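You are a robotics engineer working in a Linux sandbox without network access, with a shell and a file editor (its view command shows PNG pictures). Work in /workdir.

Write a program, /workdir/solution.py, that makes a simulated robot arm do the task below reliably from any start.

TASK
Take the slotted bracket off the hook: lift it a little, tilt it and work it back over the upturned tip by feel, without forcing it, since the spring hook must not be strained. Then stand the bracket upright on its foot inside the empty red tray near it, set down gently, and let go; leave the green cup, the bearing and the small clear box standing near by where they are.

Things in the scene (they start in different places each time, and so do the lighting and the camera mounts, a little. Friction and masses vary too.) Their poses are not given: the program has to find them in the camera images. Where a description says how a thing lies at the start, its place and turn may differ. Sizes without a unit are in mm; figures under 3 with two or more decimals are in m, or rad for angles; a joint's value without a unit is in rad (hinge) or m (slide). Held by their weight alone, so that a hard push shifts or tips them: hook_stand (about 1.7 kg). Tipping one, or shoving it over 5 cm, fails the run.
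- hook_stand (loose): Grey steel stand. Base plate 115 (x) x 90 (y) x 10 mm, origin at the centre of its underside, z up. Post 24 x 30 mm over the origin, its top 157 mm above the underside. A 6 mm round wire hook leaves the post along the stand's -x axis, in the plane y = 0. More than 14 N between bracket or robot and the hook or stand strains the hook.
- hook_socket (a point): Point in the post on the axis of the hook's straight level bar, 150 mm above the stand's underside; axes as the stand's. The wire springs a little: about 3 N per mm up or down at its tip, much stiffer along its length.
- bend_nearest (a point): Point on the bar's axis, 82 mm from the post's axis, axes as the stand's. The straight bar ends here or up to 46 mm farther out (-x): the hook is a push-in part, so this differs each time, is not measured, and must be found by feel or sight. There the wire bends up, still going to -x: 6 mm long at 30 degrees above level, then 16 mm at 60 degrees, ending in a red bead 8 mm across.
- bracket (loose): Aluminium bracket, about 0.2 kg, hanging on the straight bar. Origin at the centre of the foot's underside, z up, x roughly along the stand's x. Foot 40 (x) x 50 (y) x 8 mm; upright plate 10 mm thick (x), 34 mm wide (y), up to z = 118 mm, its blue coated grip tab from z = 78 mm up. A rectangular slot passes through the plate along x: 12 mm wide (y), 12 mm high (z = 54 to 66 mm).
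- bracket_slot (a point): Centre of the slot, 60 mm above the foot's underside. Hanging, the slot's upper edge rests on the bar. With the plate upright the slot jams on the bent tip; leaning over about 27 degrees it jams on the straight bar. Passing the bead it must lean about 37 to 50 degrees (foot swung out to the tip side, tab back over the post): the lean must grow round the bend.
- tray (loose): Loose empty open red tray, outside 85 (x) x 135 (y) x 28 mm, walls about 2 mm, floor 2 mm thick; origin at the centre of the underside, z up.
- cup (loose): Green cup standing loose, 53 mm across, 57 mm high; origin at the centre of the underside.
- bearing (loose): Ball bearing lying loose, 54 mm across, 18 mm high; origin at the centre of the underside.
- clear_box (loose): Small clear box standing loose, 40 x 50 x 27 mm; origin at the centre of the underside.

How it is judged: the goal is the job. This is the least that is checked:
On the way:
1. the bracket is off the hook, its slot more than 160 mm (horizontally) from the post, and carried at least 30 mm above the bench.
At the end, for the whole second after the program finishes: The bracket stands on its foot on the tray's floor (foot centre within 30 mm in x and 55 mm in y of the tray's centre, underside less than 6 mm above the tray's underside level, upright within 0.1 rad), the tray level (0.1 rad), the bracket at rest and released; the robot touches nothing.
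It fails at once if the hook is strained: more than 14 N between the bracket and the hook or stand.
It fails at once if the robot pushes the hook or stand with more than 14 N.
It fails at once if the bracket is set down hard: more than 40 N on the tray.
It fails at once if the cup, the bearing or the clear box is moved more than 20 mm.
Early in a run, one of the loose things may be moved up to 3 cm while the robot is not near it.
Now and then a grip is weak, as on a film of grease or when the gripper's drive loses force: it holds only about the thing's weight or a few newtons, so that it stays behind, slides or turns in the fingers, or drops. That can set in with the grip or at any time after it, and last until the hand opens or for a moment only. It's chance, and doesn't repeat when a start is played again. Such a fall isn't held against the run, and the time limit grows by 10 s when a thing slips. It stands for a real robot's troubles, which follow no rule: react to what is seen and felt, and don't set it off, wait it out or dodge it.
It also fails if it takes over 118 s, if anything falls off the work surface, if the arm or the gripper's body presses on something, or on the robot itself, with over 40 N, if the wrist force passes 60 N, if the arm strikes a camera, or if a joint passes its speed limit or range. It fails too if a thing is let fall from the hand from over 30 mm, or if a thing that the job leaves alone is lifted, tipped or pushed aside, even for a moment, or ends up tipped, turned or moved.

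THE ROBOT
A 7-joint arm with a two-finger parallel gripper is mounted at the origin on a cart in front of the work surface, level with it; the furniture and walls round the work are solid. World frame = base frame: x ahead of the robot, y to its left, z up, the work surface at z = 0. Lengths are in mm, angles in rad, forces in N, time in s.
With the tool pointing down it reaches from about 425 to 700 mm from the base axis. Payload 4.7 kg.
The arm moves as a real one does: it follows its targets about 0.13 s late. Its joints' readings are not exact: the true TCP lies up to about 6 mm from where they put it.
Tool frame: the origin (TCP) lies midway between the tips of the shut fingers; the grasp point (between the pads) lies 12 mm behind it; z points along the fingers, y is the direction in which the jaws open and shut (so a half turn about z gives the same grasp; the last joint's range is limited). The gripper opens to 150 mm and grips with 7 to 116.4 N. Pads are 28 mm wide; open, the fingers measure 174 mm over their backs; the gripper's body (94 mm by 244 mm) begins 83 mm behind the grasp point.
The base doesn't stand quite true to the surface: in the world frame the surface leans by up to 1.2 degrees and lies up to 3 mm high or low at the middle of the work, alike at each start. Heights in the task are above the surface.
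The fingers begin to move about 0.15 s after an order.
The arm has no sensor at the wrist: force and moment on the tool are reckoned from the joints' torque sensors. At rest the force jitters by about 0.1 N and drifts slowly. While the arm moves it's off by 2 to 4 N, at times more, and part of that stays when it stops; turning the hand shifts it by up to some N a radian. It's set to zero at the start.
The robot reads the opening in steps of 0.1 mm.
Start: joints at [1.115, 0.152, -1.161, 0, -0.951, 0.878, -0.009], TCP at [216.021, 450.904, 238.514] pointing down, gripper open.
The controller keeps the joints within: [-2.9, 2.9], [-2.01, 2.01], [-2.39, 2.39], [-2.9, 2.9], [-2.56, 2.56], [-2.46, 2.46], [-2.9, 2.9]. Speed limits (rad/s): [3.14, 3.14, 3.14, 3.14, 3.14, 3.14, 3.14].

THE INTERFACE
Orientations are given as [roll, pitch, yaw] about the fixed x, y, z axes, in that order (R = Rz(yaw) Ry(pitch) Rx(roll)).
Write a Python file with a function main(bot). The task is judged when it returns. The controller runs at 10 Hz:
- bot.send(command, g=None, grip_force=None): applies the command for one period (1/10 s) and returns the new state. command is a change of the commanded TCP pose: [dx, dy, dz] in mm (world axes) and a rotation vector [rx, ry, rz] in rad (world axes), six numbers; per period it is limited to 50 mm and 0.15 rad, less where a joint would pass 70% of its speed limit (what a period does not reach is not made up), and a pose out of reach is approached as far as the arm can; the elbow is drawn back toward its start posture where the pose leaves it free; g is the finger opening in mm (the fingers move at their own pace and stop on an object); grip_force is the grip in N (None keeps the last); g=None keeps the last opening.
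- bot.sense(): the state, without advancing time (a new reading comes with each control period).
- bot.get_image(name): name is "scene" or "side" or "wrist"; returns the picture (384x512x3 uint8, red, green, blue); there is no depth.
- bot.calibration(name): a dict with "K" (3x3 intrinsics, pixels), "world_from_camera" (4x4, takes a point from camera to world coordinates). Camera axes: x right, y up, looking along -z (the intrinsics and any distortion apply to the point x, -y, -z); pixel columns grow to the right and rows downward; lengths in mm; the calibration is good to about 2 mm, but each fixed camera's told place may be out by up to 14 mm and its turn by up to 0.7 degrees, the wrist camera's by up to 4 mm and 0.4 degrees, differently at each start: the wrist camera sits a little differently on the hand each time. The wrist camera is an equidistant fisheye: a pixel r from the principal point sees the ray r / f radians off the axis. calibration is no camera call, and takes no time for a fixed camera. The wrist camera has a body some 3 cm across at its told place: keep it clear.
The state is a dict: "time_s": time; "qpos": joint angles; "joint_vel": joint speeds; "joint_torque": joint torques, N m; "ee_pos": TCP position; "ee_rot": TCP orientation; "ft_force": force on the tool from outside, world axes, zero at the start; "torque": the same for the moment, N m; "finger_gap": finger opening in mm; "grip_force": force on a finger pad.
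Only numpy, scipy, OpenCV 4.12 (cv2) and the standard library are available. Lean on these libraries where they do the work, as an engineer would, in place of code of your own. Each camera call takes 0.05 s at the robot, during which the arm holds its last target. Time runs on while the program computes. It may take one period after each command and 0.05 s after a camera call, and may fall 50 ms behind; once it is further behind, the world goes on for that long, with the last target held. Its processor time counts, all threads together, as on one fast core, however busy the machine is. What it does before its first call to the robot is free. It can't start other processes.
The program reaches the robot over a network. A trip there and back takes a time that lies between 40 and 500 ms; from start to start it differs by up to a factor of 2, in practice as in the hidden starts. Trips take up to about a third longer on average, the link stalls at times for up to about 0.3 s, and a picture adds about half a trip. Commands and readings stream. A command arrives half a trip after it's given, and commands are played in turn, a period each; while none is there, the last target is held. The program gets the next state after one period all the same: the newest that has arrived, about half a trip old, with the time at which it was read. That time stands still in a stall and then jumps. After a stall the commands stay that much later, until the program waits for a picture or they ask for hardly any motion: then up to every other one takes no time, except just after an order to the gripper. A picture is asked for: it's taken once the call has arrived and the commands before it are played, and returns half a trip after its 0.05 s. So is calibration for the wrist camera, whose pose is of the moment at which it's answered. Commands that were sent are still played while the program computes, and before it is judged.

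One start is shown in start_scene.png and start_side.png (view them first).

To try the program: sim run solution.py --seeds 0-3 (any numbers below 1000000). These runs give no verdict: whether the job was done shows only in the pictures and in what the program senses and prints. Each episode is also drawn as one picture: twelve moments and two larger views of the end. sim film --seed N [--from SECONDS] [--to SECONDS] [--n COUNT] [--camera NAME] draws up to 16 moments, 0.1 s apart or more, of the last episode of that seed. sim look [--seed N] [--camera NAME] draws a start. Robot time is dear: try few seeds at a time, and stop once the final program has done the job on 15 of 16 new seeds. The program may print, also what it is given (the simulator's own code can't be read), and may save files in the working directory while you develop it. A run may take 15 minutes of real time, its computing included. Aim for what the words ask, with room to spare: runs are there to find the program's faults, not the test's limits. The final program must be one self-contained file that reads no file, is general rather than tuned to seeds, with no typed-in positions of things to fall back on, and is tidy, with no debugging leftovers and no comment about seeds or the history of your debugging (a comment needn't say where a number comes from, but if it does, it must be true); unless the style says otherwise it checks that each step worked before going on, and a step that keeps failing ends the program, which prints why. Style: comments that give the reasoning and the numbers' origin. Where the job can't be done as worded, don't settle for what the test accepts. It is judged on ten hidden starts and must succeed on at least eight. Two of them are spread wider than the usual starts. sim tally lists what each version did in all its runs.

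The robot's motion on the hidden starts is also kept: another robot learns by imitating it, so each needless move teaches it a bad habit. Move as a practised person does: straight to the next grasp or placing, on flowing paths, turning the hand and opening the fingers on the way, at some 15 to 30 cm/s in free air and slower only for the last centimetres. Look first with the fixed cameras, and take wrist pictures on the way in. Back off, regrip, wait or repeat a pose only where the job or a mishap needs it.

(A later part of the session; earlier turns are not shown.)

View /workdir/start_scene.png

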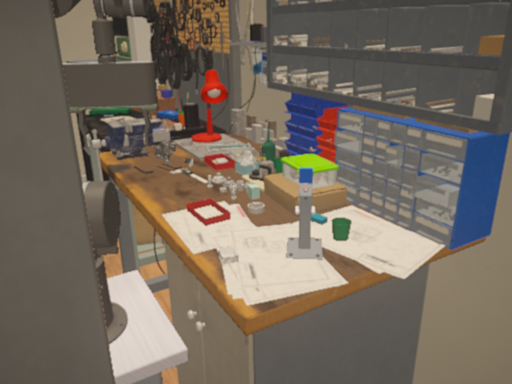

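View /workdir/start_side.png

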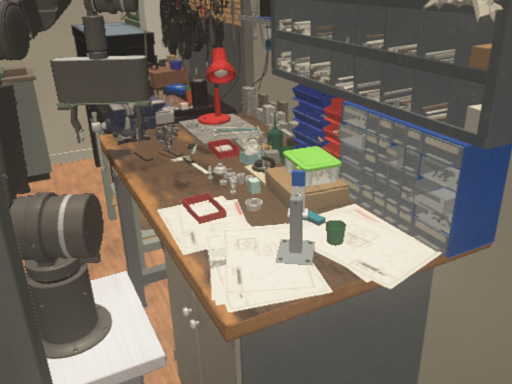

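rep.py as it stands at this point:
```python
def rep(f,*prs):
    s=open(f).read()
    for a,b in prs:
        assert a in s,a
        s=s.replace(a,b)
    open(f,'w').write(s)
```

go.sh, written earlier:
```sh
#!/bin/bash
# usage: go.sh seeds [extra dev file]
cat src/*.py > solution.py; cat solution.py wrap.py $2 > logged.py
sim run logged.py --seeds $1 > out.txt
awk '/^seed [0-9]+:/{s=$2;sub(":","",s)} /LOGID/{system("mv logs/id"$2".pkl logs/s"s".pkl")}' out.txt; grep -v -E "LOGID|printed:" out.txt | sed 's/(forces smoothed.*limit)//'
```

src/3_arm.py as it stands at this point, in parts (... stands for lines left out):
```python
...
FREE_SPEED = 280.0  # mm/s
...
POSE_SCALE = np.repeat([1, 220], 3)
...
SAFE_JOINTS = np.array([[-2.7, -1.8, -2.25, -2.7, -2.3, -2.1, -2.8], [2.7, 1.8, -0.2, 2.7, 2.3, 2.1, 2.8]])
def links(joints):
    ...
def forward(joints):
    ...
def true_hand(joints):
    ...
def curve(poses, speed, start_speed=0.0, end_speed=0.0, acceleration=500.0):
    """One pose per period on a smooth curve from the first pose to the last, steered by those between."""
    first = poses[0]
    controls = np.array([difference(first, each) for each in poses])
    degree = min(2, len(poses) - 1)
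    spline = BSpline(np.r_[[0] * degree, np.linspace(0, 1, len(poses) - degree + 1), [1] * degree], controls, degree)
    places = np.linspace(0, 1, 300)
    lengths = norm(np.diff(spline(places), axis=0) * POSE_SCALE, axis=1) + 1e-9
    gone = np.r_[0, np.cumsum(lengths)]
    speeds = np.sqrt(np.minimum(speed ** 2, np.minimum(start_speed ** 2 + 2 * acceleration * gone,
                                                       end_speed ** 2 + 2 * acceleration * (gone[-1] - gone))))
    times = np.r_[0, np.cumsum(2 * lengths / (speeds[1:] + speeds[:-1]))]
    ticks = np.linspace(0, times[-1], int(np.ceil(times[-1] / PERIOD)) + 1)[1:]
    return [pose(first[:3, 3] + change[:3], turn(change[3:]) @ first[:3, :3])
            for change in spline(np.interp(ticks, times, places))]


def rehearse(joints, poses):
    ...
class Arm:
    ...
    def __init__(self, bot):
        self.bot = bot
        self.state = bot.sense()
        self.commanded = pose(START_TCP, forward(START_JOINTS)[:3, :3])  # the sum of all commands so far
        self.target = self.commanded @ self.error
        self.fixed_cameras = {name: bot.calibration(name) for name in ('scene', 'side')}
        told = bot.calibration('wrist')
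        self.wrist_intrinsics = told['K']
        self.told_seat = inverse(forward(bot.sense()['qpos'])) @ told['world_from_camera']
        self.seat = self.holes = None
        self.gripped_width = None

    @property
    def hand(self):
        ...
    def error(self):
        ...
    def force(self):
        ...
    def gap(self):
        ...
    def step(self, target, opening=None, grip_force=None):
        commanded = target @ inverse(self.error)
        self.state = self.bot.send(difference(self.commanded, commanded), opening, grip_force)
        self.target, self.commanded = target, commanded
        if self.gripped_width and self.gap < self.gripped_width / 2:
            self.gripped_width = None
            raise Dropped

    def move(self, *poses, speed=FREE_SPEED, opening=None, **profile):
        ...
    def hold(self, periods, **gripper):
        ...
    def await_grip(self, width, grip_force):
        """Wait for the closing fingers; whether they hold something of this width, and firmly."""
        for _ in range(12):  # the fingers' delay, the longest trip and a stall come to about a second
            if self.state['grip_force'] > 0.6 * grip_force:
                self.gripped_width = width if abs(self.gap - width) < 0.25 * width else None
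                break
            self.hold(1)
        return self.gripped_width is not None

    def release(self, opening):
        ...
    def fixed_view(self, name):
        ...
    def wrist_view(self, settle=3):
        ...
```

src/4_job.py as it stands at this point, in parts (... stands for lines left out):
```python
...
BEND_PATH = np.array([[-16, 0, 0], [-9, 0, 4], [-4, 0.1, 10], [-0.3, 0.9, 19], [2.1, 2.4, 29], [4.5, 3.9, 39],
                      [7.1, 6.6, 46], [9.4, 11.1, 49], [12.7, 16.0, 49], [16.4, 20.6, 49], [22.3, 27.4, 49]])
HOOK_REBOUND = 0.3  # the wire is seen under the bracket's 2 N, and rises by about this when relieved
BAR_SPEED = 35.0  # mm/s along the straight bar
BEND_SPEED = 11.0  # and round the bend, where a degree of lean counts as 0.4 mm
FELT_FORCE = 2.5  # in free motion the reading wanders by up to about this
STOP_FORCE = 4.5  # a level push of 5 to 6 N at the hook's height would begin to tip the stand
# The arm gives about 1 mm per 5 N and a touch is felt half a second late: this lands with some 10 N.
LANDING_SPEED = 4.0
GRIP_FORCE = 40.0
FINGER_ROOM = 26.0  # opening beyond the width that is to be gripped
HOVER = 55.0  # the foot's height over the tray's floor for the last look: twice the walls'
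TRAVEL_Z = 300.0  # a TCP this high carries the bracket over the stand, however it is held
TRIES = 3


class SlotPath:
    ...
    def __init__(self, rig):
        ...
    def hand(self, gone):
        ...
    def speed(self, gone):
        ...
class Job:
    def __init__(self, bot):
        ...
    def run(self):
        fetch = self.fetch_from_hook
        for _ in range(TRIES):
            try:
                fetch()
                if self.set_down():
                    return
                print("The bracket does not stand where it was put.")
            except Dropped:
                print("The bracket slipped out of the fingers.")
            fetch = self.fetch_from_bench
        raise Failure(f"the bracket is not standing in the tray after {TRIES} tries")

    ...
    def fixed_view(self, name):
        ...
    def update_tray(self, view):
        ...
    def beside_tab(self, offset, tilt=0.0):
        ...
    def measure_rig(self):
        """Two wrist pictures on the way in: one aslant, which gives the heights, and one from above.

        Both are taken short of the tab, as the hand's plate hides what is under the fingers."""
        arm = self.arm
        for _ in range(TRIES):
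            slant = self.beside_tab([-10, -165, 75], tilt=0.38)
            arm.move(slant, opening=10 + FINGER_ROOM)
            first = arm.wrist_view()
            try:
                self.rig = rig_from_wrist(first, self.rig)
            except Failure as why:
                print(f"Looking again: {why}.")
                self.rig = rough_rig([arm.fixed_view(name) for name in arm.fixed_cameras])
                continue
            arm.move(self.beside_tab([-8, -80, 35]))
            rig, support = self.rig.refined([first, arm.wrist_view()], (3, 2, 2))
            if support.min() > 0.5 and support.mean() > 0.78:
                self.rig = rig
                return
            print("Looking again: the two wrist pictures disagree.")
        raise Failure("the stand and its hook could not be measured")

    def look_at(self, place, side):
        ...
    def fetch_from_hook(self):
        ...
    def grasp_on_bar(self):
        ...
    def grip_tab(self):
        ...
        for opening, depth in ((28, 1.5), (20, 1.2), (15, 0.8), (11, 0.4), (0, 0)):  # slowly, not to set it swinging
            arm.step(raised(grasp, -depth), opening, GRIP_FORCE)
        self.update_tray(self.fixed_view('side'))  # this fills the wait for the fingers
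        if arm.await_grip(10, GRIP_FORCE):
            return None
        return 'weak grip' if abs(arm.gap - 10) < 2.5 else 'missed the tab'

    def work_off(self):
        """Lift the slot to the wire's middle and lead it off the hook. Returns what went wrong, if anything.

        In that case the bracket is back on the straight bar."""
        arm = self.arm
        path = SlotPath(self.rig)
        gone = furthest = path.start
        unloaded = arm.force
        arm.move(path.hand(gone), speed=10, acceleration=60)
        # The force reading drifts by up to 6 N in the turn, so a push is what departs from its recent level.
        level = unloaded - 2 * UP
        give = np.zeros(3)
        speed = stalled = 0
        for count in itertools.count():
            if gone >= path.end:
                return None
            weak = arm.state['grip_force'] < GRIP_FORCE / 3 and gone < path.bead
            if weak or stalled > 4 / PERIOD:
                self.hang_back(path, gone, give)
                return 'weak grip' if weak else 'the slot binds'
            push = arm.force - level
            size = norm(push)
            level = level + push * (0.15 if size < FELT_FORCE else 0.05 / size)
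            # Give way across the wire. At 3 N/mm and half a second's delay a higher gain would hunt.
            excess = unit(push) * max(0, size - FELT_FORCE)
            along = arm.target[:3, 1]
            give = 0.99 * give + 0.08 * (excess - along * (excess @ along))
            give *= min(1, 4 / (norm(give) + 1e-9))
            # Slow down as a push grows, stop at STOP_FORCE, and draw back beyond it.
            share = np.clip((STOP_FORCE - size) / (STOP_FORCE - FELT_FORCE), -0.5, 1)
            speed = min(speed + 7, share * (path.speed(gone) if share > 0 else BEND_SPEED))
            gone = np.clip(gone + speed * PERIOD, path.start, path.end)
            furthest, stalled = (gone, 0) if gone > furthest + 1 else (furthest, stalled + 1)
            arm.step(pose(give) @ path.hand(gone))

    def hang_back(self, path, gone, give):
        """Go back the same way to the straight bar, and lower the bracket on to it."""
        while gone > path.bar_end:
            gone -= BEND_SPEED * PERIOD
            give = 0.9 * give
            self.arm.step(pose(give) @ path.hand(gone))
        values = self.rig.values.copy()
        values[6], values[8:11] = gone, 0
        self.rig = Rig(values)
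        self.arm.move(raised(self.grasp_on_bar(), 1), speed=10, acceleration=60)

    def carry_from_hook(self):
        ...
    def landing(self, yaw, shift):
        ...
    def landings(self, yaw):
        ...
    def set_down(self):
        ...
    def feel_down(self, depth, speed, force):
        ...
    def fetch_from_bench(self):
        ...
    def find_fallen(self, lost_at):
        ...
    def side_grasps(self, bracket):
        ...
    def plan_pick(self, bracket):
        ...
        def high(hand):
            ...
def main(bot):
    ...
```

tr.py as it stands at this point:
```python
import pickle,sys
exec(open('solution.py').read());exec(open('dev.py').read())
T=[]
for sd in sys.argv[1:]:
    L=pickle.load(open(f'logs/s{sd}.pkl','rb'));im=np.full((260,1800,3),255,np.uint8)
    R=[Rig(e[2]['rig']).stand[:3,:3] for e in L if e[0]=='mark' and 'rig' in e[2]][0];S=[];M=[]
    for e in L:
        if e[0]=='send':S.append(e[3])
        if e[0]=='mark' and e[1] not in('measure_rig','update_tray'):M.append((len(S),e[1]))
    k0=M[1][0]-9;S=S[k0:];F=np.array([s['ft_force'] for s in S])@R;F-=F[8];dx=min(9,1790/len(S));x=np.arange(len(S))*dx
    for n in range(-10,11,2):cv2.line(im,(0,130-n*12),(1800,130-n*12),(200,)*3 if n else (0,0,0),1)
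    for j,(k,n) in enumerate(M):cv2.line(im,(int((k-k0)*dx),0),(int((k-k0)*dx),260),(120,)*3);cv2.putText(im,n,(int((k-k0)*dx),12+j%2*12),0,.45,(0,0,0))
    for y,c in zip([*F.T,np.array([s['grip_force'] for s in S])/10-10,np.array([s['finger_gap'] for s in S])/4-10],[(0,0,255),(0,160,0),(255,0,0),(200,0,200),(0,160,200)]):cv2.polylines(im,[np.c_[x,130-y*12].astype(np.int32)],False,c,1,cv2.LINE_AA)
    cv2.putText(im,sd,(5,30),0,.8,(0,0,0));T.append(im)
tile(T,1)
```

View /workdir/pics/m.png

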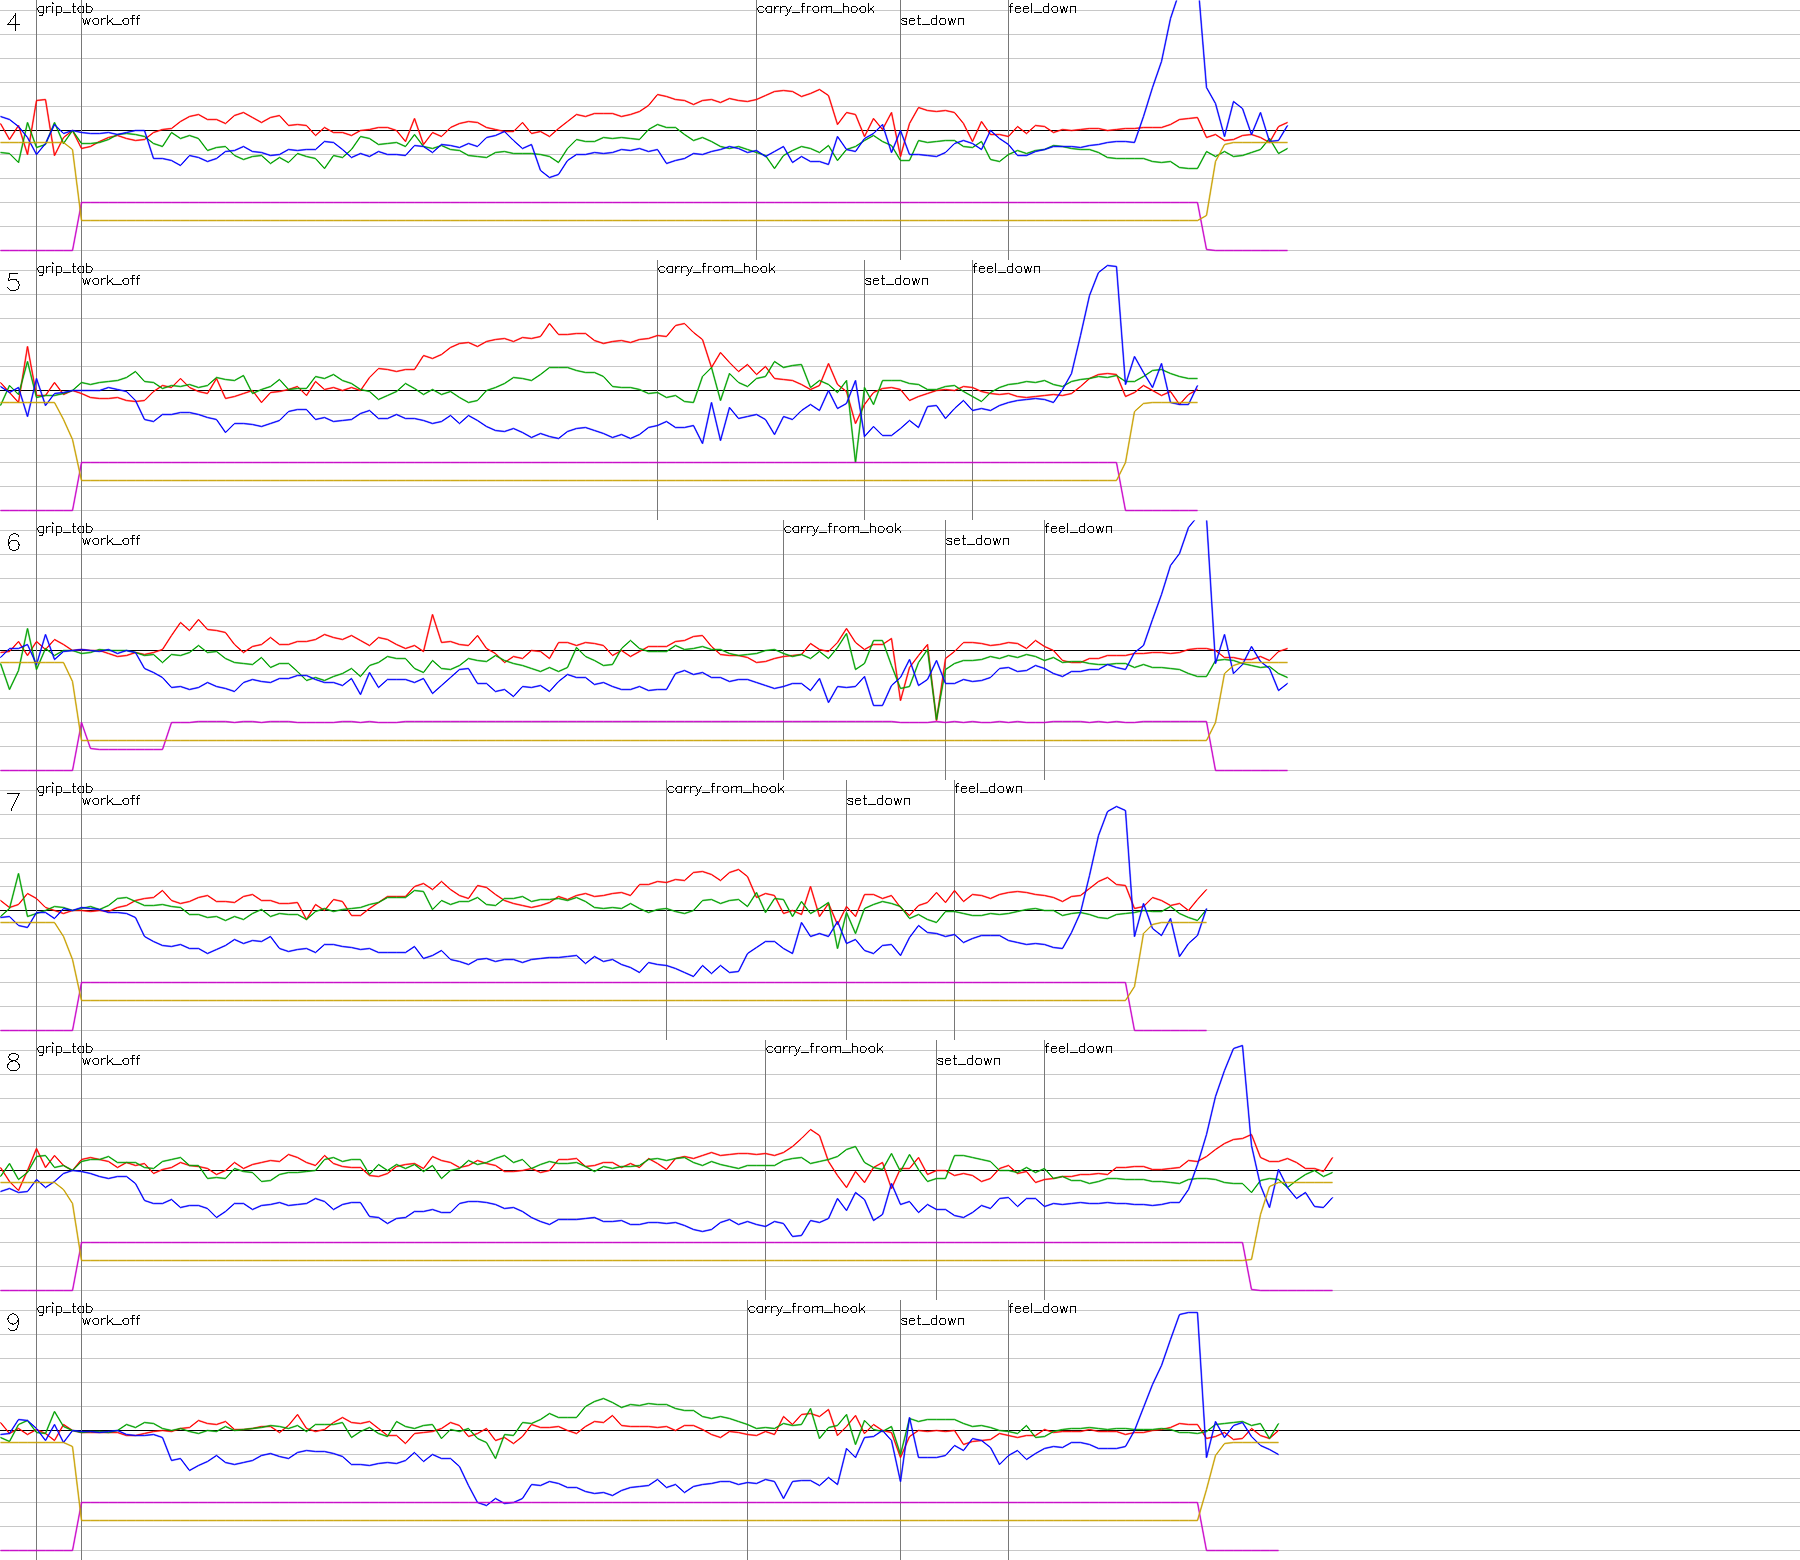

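```bash
cd /workdir; python3 - <<'E'
from rep import rep
rep('src/3_arm.py',('''    lengths = norm(np.diff(spline(places), axis=0) * POSE_SCALE, axis=1) + 1e-9
''','''    steps = np.diff(spline(places), axis=0) * POSE_SCALE
    lengths = norm(steps, axis=1) + 1e-9
'''),('''    speeds = np.sqrt(np.minimum(speed ** 2, np.minimum(start_speed ** 2 + 2 * acceleration * gone,
                                                       end_speed ** 2 + 2 * acceleration * (gone[-1] - gone))))
''','''    # Squared speed: capped at the ends and in tight turns, and nowhere changing faster than allowed.
    radii = lengths[1:] / (norm(np.diff(unit(steps), axis=0), axis=1) + 1e-12)
    caps = np.r_[start_speed ** 2, np.minimum(speed ** 2, 1.5 * acceleration * (radii + 0.5)), end_speed ** 2]
    speeds = np.sqrt((caps + 2 * acceleration * np.abs(gone - gone[:, None])).min(1))
'''),
("        self.gripped_width = None\n\n    @property","        self.gripped_width = None\n        self.weakest_grip = 0.0  # since the fingers last shut\n\n    @property"),
("        if self.gripped_width and","        self.weakest_grip = min(self.weakest_grip, self.state['grip_force'])\n        if self.gripped_width and"),
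("> 0.6 * grip_force:\n","> 0.8 * grip_force:\n                self.weakest_grip = self.state['grip_force']\n"))
s=open('src/4_job.py').read()
a=s.index("        unloaded = arm.force");b=s.index("            push = arm.force - level")
s=s[:a]+'''        unloaded, grip_height = arm.force, arm.hand[2, 3]
        arm.move(path.hand(gone), speed=10, acceleration=60)
        # The force reading drifts by up to 6 N in the turn, so a push is what departs from its recent level.
        level = unloaded - WEIGHT * UP
        loads = []
        give = np.zeros(3)
        speed = stalled = 0
        while gone < path.end:
            # The first readings after the lift show the weight, unless the bracket has stayed on the bar.
            if len(loads) < 4 and arm.hand[2, 3] > grip_height + 1.5:
                loads.append(unloaded[2] - arm.force[2])
            left_behind = check_weight and len(loads) == 4 and np.mean(loads) < WEIGHT / 2
            # Even a moment's weakness may have let it slide. Once at the bead, though, going on is safer.
            weak = (left_behind or arm.weakest_grip < 0.7 * GRIP_FORCE) and gone < path.bead
            if weak or stalled > 4 / PERIOD:
                self.hang_back(path, gone, give)
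                return 'weak grip' if weak else 'the slot binds'
'''+s[b:]
s=s.replace("            arm.step(pose(give) @ path.hand(gone))\n\n    def hang","            arm.step(pose(give) @ path.hand(gone))\n        return None\n\n    def hang")
s=s.replace("def work_off(self):","def work_off(self, check_weight):").replace('''            for _ in range(TRIES):
                outcome = self.grip_tab() or self.work_off()''','''            for attempt in range(TRIES):
                # The weight is near the limit of what can be felt, so it is not insisted on at the last try.
                outcome = self.grip_tab() or self.work_off(check_weight=attempt < TRIES - 1)''').replace("GRIP_FORCE = 40.0","WEIGHT = 2.0\nGRIP_FORCE = 40.0")
open('src/4_job.py','w').write(s)
E
cat > inj_err.py <<'E'
_m=Job.measure_rig;_g=Job.grip_tab;_sp=SlotPath.__init__;_w=Job.work_off
CASE={60356062:('len',4.5),65288991:('len',-4.5),60616631:('slide',3),57506324:('lat',4),56149573:('len',11),53456423:('weak',0)}
cnt=[0]
def sp(self,rig):
    _sp(self,rig);cnt[0]+=1
    if cnt[0]>1:return
    k,v=CASE[int([e for e in REC.L if e[0]=='img'][0][2].sum())];print('INJECT',k,v);h=self.hand
    def hand(g):
        u=np.clip((g-self.start)/max(10,self.bar_end-self.start+(20 if k!='len' else 0)),0,1)
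        if k=='len':return pose(-v*u*rig.stand[:3,0])@h(g)
        if k=='lat':return pose(v*u*rig.stand[:3,1])@h(g)
        if k=='slide':return h(g)@pose([0,0,v*u])
        if g>self.bar_end+40:JOB[0].arm.weakest_grip=0
        return h(g)
    self.hand=hand
SlotPath.__init__=sp;JOB=[]
def g(self):JOB.append(self);return _g(self)
Job.grip_tab=g
def stop(self):REC.mark('end');self.arm.hold(6);raise Failure('test end: off the hook')
Job.carry_from_hook=stop
E
./go.sh 0-5 inj_err.py; python3 tr.py 0 1 2 3 4 5
```

View /workdir/pics/m.png

```text
seed 0: stopped at 8.75 s: the program stopped with an error, or used up its computing time (8.75 s, 0.68 s of it while the program computed)
  peaks : {'wrist_N': 3.09, 'joint_speed': 0.32}
    Traceback (most recent call last):
      File "/workdir/logged.py", line 1202, in main
        try:_main(b)
            ~~~~~^^^
      File "/workdir/logged.py", line 1184, in main
        Job(bot).run()
        ~~~~~~~~~~~~^^
      File "/workdir/logged.py", line 874, in run
        fetch()
        ~~~~~^^
      File "/workdir/logged.py", line 949, in fetch_from_hook
        outcome = self.grip_tab() or self.work_off(check_weight=attempt < TRIES - 1)
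                                     ~~~~~~~~~~~~~^^^^^^^^^^^^^^^^^^^^^^^^^^^^^^^^^^
      File "/workdir/logged.py", line 1208, in g
        REC.mark(n,rig=self.rig.values,tray=self.tray,held=self.held);r=f(self,*a,**k)
                                                                        ~^^^^^^^^^^^^^
      File "/workdir/logged.py", line 980, in work_off
        path = SlotPath(self.rig)
      File "/workdir/logged.py", line 1222, in sp
        k,v=CASE[int([e for e in REC.L if e[0]=='img'][0][2].sum())];print('INJECT',k,v);h=self.hand
            ~~~~^^^^^^^^^^^^^^^^^^^^^^^^^^^^^^^^^^^^^^^^^^^^^^^^^^^^
    KeyError: 60356402
    rig [480.92 -41.1  150.64  -0.01  -0.01   4.11  47.02 118.91  -0.     0.    -0.    -0.13  -0.42]
    tray True [489.44 306.59   0.11]
seed 1: stopped at 8.50 s: the program stopped with an error, or used up its computing time (8.5 s, 0.71 s of it while the program computed)
  peaks : {'wrist_N': 2.21, 'joint_speed': 0.33}
    Traceback (most recent call last):
      File "/workdir/logged.py", line 1202, in main
        try:_main(b)
            ~~~~~^^^
      File "/workdir/logged.py", line 1184, in main
        Job(bot).run()
        ~~~~~~~~~~~~^^
      File "/workdir/logged.py", line 874, in run
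        fetch()
        ~~~~~^^
      File "/workdir/logged.py", line 949, in fetch_from_hook
        outcome = self.grip_tab() or self.work_off(check_weight=attempt < TRIES - 1)
                                     ~~~~~~~~~~~~~^^^^^^^^^^^^^^^^^^^^^^^^^^^^^^^^^^
      File "/workdir/logged.py", line 1208, in g
        REC.mark(n,rig=self.rig.values,tray=self.tray,held=self.held);r=f(self,*a,**k)
                                                                        ~^^^^^^^^^^^^^
      File "/workdir/logged.py", line 980, in work_off
        path = SlotPath(self.rig)
      File "/workdir/logged.py", line 1222, in sp
        k,v=CASE[int([e for e in REC.L if e[0]=='img'][0][2].sum())];print('INJECT',k,v);h=self.hand
            ~~~~^^^^^^^^^^^^^^^^^^^^^^^^^^^^^^^^^^^^^^^^^^^^^^^^^^^^
    KeyError: 65288341
    rig [535.88 181.94 149.46  -0.01  -0.01   4.95  53.99  96.11   0.    -0.01   0.01  -0.12   0.15]
    tray True [439.78 298.12   2.96]
seed 2: stopped at 8.67 s: the program stopped with an error, or used up its computing time (8.67 s, 0.73 s of it while the program computed)
  peaks : {'wrist_N': 4.31, 'joint_speed': 0.27}
    Traceback (most recent call last):
      File "/workdir/logged.py", line 1202, in main
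        try:_main(b)
            ~~~~~^^^
      File "/workdir/logged.py", line 1184, in main
        Job(bot).run()
        ~~~~~~~~~~~~^^
      File "/workdir/logged.py", line 874, in run
        fetch()
        ~~~~~^^
      File "/workdir/logged.py", line 949, in fetch_from_hook
        outcome = self.grip_tab() or self.work_off(check_weight=attempt < TRIES - 1)
                                     ~~~~~~~~~~~~~^^^^^^^^^^^^^^^^^^^^^^^^^^^^^^^^^^
      File "/workdir/logged.py", line 1208, in g
        REC.mark(n,rig=self.rig.values,tray=self.tray,held=self.held);r=f(self,*a,**k)
                                                                        ~^^^^^^^^^^^^^
      File "/workdir/logged.py", line 980, in work_off
        path = SlotPath(self.rig)
      File "/workdir/logged.py", line 1222, in sp
        k,v=CASE[int([e for e in REC.L if e[0]=='img'][0][2].sum())];print('INJECT',k,v);h=self.hand
            ~~~~^^^^^^^^^^^^^^^^^^^^^^^^^^^^^^^^^^^^^^^^^^^^^^^^^^^^
    KeyError: 60617011
    rig [534.16 132.98 150.05  -0.01  -0.01   4.42  49.9  109.76   0.    -0.    -0.03  -0.26  -0.27]
    tray True [452.12 357.59   0.58]
seed 3: stopped at 8.44 s: the program stopped with an error, or used up its computing time (8.44 s, 0.72 s of it while the program computed)
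  peaks : {'wrist_N': 5.17, 'joint_speed': 0.28}
    Traceback (most recent call last):
      File "/workdir/logged.py", line 1202, in main
        try:_main(b)
            ~~~~~^^^
      File "/workdir/logged.py", line 1184, in main
        Job(bot).run()
        ~~~~~~~~~~~~^^
      File "/workdir/logged.py", line 874, in run
        fetch()
        ~~~~~^^
      File "/workdir/logged.py", line 949, in fetch_from_hook
        outcome = self.grip_tab() or self.work_off(check_weight=attempt < TRIES - 1)
                                     ~~~~~~~~~~~~~^^^^^^^^^^^^^^^^^^^^^^^^^^^^^^^^^^
      File "/workdir/logged.py", line 1208, in g
        REC.mark(n,rig=self.rig.values,tray=self.tray,held=self.held);r=f(self,*a,**k)
                                                                        ~^^^^^^^^^^^^^
      File "/workdir/logged.py", line 980, in work_off
        path = SlotPath(self.rig)
      File "/workdir/logged.py", line 1222, in sp
        k,v=CASE[int([e for e in REC.L if e[0]=='img'][0][2].sum())];print('INJECT',k,v);h=self.hand
            ~~~~^^^^^^^^^^^^^^^^^^^^^^^^^^^^^^^^^^^^^^^^^^^^^^^^^^^^
    KeyError: 57506409
    rig [517.88  15.33 149.88  -0.01  -0.01   4.1   53.41  85.36  -0.     0.01   0.03  -0.16  -0.14]
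    tray True [479.02 274.39   1.36]
seed 4: stopped at 8.62 s: the program stopped with an error, or used up its computing time (8.62 s, 0.66 s of it while the program computed)
  peaks : {'wrist_N': 3.52, 'joint_speed': 0.28}
    Traceback (most recent call last):
      File "/workdir/logged.py", line 1202, in main
        try:_main(b)
            ~~~~~^^^
      File "/workdir/logged.py", line 1184, in main
        Job(bot).run()
        ~~~~~~~~~~~~^^
      File "/workdir/logged.py", line 874, in run
        fetch()
        ~~~~~^^
      File "/workdir/logged.py", line 949, in fetch_from_hook
        outcome = self.grip_tab() or self.work_off(check_weight=attempt < TRIES - 1)
                                     ~~~~~~~~~~~~~^^^^^^^^^^^^^^^^^^^^^^^^^^^^^^^^^^
      File "/workdir/logged.py", line 1208, in g
        REC.mark(n,rig=self.rig.values,tray=self.tray,held=self.held);r=f(self,*a,**k)
                                                                        ~^^^^^^^^^^^^^
      File "/workdir/logged.py", line 980, in work_off
        path = SlotPath(self.rig)
      File "/workdir/logged.py", line 1222, in sp
        k,v=CASE[int([e for e in REC.L if e[0]=='img'][0][2].sum())];print('INJECT',k,v);h=self.hand
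            ~~~~^^^^^^^^^^^^^^^^^^^^^^^^^^^^^^^^^^^^^^^^^^^^^^^^^^^^
    KeyError: 56148143
    rig [497.03 168.53 147.51  -0.01  -0.01   4.63  46.8  111.58  -0.    -0.01   0.05  -0.45   0.36]
    tray True [444.33 303.42   1.67]
seed 5: stopped at 8.46 s: the program stopped with an error, or used up its computing time (8.46 s, 0.67 s of it while the program computed)
  peaks : {'wrist_N': 5.36, 'joint_speed': 0.25}
    Traceback (most recent call last):
      File "/workdir/logged.py", line 1202, in main
        try:_main(b)
            ~~~~~^^^
      File "/workdir/logged.py", line 1184, in main
        Job(bot).run()
        ~~~~~~~~~~~~^^
      File "/workdir/logged.py", line 874, in run
        fetch()
        ~~~~~^^
      File "/workdir/logged.py", line 949, in fetch_from_hook
        outcome = self.grip_tab() or self.work_off(check_weight=attempt < TRIES - 1)
                                     ~~~~~~~~~~~~~^^^^^^^^^^^^^^^^^^^^^^^^^^^^^^^^^^
      File "/workdir/logged.py", line 1208, in g
        REC.mark(n,rig=self.rig.values,tray=self.tray,held=self.held);r=f(self,*a,**k)
                                                                        ~^^^^^^^^^^^^^
      File "/workdir/logged.py", line 980, in work_off
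        path = SlotPath(self.rig)
      File "/workdir/logged.py", line 1222, in sp
        k,v=CASE[int([e for e in REC.L if e[0]=='img'][0][2].sum())];print('INJECT',k,v);h=self.hand
            ~~~~^^^^^^^^^^^^^^^^^^^^^^^^^^^^^^^^^^^^^^^^^^^^^^^^^^^^
    KeyError: 53450970
    rig [566.23 -19.12 151.22  -0.01  -0.01   4.07  54.43  83.64   0.     0.    -0.06   0.12  -0.2 ]
    tray True [439.63 292.39   1.93]
seed 0 drawn, picture: /workdir/pics/film_33_0.png
seed 1 drawn, picture: /workdir/pics/film_33_1.png
seed 2 drawn, picture: /workdir/pics/film_33_2.png
seed 3 drawn, picture: /workdir/pics/film_33_3.png
seed 4 drawn, picture: /workdir/pics/film_33_4.png
seed 5 drawn, picture: /workdir/pics/film_33_5.png
6 run
```

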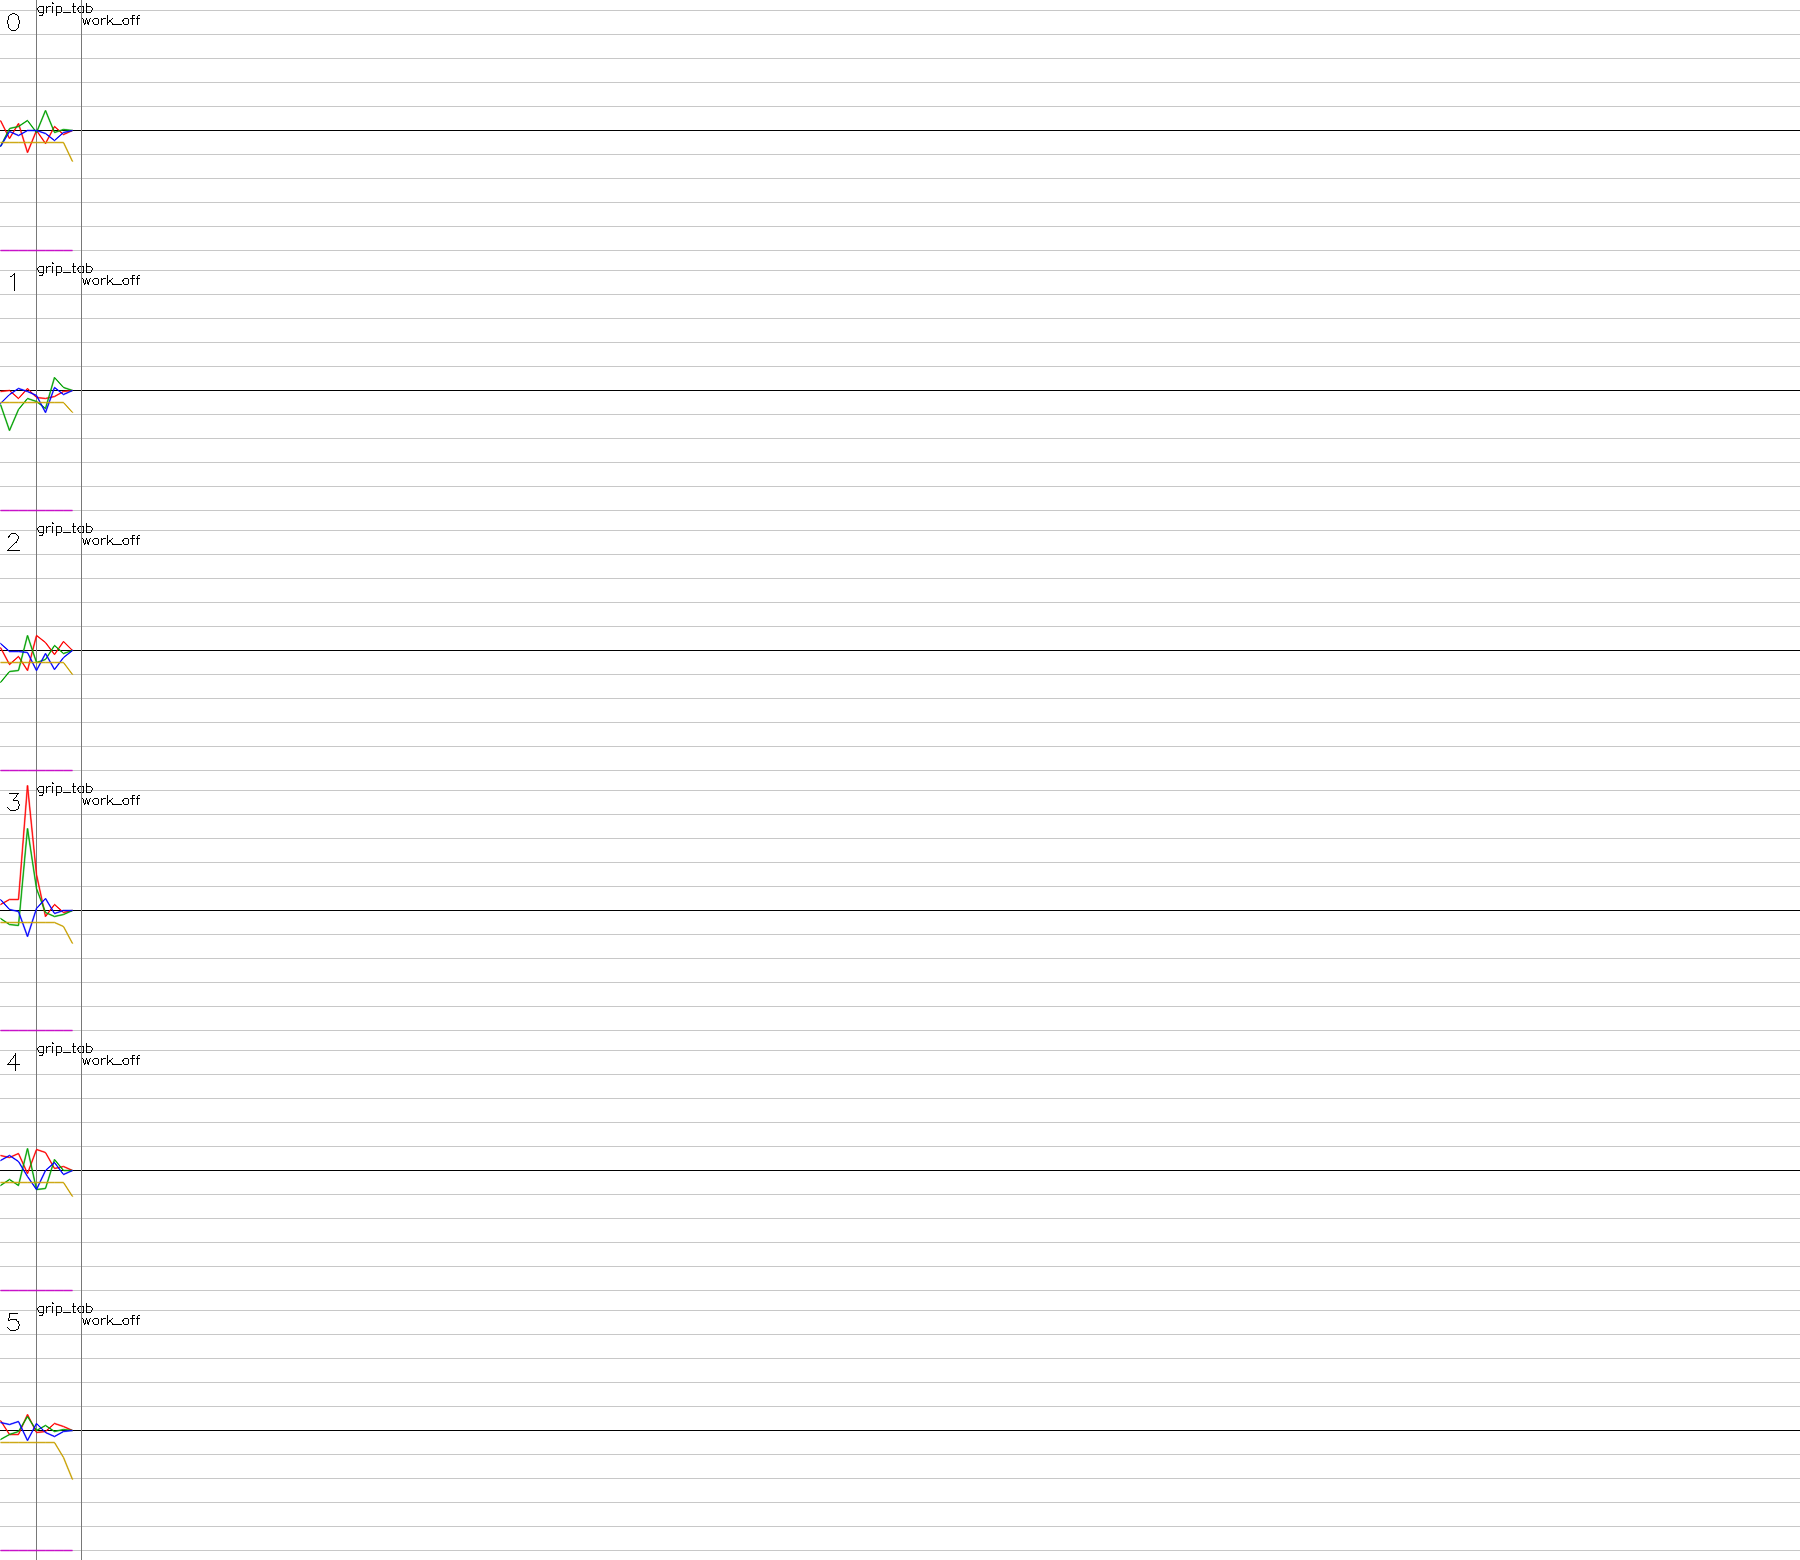

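```bash
cd /workdir; cat > t6.py <<'E'
exec(open('solution.py').read());exec(open('dev.py').read())
for sd in(3,5):
    L=pickle.load(open(f'logs/s{sd}.pkl','rb'));k=[i for i,e in enumerate(L) if e[0]=='mark' and e[1]=='grip_tab'][0];rig=Rig(L[k][2]['rig'])
    for e in L[k-8:k+8]:
        if e[0] in('send','sense'):s=e[-1];print(s['time_s'],apply(inverse(rig.bracket),true_hand(s['qpos'])[:3,3]),s['joint_vel'],s['ft_force'],s['torque'],s['finger_gap'])
E
python3 t6.py
sed -i "s/k,v=CASE\[int(\[e for e in REC.L if e\[0\]=='img'\]\[0\]\[2\].sum())\]/k,v=pick(CASE)/" inj_err.py
echo "def pick(C):i=int([e for e in REC.L if e[0]=='img'][0][2].sum());return C[min(C,key=lambda k:abs(k-i))]" >> wrap.py
./go.sh 0-5 inj_err.py | grep -v drawn | head -60; python3 tr.py 0 1 2 3 4 5
```

View /workdir/pics/m.png

```text
6.7917 [-10.82 -78.14 131.33] [-0.03  0.04  0.05 -0.    0.02  0.05 -0.04] [-0.23 -0.78 -0.85] [-0.05  0.05  0.02] 35.956
6.8583 [-10.38 -76.41 131.38] [-0.06  0.07  0.07  0.    0.03  0.04 -0.06] [-0.93 -0.67 -1.13] [-0.05  0.08  0.03] 35.956
7.0 [ -9.4  -68.24 131.18] [-0.12  0.15  0.16 -0.    0.06  0.08 -0.13] [-1.61 -1.31 -0.25] [-0.07  0.16  0.08] 35.956
7.0917 [ -8.86 -59.6  130.55] [-0.16  0.21  0.2  -0.    0.08  0.08 -0.17] [-1.36 -2.14 -0.41] [-0.14  0.12  0.11] 35.956
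7.2 [ -8.83 -45.47 128.43] [-0.19  0.26  0.22 -0.    0.11  0.05 -0.2 ] [-0.38 -1.62 -0.18] [-0.1   0.05  0.05] 35.956
7.3 [ -6.49 -28.84 123.85] [-0.28  0.26  0.15  0.    0.12 -0.02 -0.19] [-1.07 -1.74 -1.06] [-0.12  0.05  0.1 ] 35.956
7.3167 [ -5.84 -25.9  122.76] [-0.27  0.26  0.13 -0.    0.12 -0.04 -0.18] [-1.15 -1.67 -1.18] [-0.13  0.05  0.09] 35.956
7.4833 [  4.9   -1.53 109.86] [-0.11  0.14  0.01  0.11  0.06  0.02 -0.08] [  0.32 -14.06  -3.16] [-1.45 -0.06  0.07] 35.956
7.5833 [  0.22  -0.44 104.98] [ 0.    0.04 -0.05  0.07  0.07 -0.15 -0.04] [ 0.25 -5.08 -0.89] [-0.43 -0.02  0.12] 35.956
7.675 [-2.81  2.88 99.56] [-0.01  0.03 -0.12  0.01  0.03 -0.19 -0.02] [ 0.54 -1.1  -0.08] [-0.01 -0.01  0.04] 35.956
7.7917 [-0.72  1.73 93.77] [-0.02  0.   -0.07  0.01  0.01 -0.   -0.01] [-0.27 -1.76 -1.39] [-0.11  0.05  0.04] 35.956
7.8917 [-0.28  1.1  92.03] [ 0.01 -0.   -0.02 -0.    0.   -0.01 -0.  ] [ 0.21 -1.28 -1.12] [-0.06  0.01  0.04] 34.441
7.975 [-0.04  0.99 91.5 ] [-0.01  0.   -0.01 -0.   -0.   -0.    0.  ] [ 0.42 -1.65 -1.07] [-0.12 -0.02  0.04] 28.886000000000003
8.3333 [-0.41  0.29 91.38] [ 0.02  0.    0.   -0.01  0.   -0.   -0.01] [ 0.76 -3.69 -0.88] [-0.41 -0.01  0.08] 9.898
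6.8583 [ -4.43 -76.72 129.95] [-0.04  0.05  0.07  0.    0.03  0.05 -0.05] [ 3.25 -1.33  0.03] [-0.49 -1.04  0.76] 35.956
6.9667 [ -4.29 -72.28 130.17] [-0.08  0.11  0.13  0.    0.05  0.07 -0.09] [ 2.97 -0.54 -0.04] [-0.19 -0.95  0.69] 35.956
7.0583 [ -4.12 -66.01 130.06] [-0.11  0.17  0.19  0.    0.06  0.11 -0.13] [ 2.15 -1.09 -0.16] [-0.3  -0.7   0.54] 35.956
7.15 [ -4.42 -56.96 129.45] [-0.14  0.23  0.24  0.    0.1   0.08 -0.17] [ 1.76 -2.   -0.31] [-0.53 -0.68  0.53] 35.956
7.25 [ -5.55 -43.64 127.51] [-0.18  0.28  0.26  0.01  0.12  0.08 -0.2 ] [ 1.81 -2.19  0.6 ] [-0.68 -0.57  0.44] 35.956
7.3583 [ -3.64 -25.19 122.26] [-0.25  0.26  0.17 -0.01  0.12 -0.   -0.18] [ 2.73 -1.45  0.42] [-0.44 -0.72  0.49] 35.956
7.425 [ -1.19 -13.69 117.33] [-0.25  0.22  0.08  0.    0.11 -0.09 -0.14] [ 3.02 -1.58  0.67] [-0.54 -0.79  0.54] 35.956
7.5667 [  4.8    0.16 105.97] [-0.03  0.09 -0.    0.17  0.05  0.02 -0.06] [ 3.07 -3.7  -0.89] [-0.71 -0.93  0.7 ] 35.956
7.65 [  0.62   0.03 102.98] [ 0.03  0.03 -0.06 -0.02  0.05 -0.14 -0.03] [ 2.91 -1.79  0.49] [-0.61 -0.84  0.61] 35.956
7.7667 [-2.19  2.15 96.29] [-0.01  0.02 -0.1  -0.    0.01 -0.11 -0.01] [ 3.22 -2.09 -0.21] [-0.8  -0.81  0.55] 35.956
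7.8667 [-1.11  2.05 93.03] [-0.02 -0.   -0.04  0.    0.   -0.01 -0.  ] [ 2.5  -2.33 -0.57] [-0.64 -0.74  0.54] 35.956
7.9667 [ 0.39  2.31 91.76] [-0.02 -0.   -0.02 -0.01  0.   -0.    0.  ] [ 2.76 -2.29 -0.17] [-0.58 -0.78  0.54] 30.704
8.0583 [ 0.12  1.72 91.41] [ 0.01  0.   -0.   -0.    0.    0.   -0.  ] [ 2.88 -1.97 -0.04] [-0.62 -0.83  0.59] 23.634
8.375 [-0.46  0.69 91.42] [ 0.01 -0.   -0.    0.    0.   -0.    0.01] [ 3.7  -3.99  0.07] [-1.03 -0.89  0.64] 9.797
seed 0: ran (18.94 s, 0.73 s of it while the program computed)
  peaks : {'wrist_N': 5.18, 'joint_speed': 0.32}
    rig [480.96 -41.23 150.51  -0.01  -0.01   4.11  47.23 119.06  -0.     0.    -0.    -0.3   -0.2 ]
    tray True [488.03 303.53   0.11]
    INJECT len 4.5
    Stopped: test end: off the hook.
seed 1: ran (18.61 s, 0.73 s of it while the program computed)
  peaks : {'wrist_N': 6.86, 'joint_speed': 0.33}
    rig [535.75 181.79 148.78  -0.01  -0.01   4.95  54.07  96.51  -0.    -0.01   0.01   0.08   0.06]
    tray True [439.17 296.73   2.96]
    INJECT len -4.5
    Stopped: test end: off the hook.
seed 2: ran (18.07 s, 0.72 s of it while the program computed)
  peaks : {'wrist_N': 4.3, 'joint_speed': 0.27}
    rig [534.44 132.79 149.81  -0.01  -0.01   4.42  50.03 110.     0.    -0.    -0.03  -0.33  -0.21]
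    tray True [451.97 357.28   0.58]
    INJECT slide 3
    Stopped: test end: off the hook.
seed 3: ran (16.95 s, 0.76 s of it while the program computed)
  peaks : {'wrist_N': 4.34, 'joint_speed': 0.28}
    rig [518.17  15.13 149.49  -0.01  -0.01   4.11  53.5   85.56  -0.     0.     0.03   0.23  -0.34]
    tray True [479.34 275.12   1.36]
    INJECT lat 4
    Stopped: test end: off the hook.
seed 4: ran (18.86 s, 0.72 s of it while the program computed)
  peaks : {'wrist_N': 4.71, 'joint_speed': 0.28}
    rig [496.64 168.49 147.96  -0.01  -0.01   4.63  46.81 111.5    0.01  -0.01   0.05  -0.28   0.31]
    tray True [444.2  303.08   1.67]
    INJECT len 11
    Stopped: test end: off the hook.
seed 5: ran (26.47 s, 0.7 s of it while the program computed)
  peaks : {'wrist_N': 3.87, 'joint_speed': 0.25}
    rig [566.52 -19.43 151.08  -0.01  -0.01   4.08  54.5   83.84   0.     0.    -0.05  -0.08  -0.37]
    tray True [440.48 290.45   1.93]
    INJECT weak 0
    Gripping anew: weak grip.
    tray True [440.68 291.04   1.93]
    Stopped: test end: off the hook.
6 run
```

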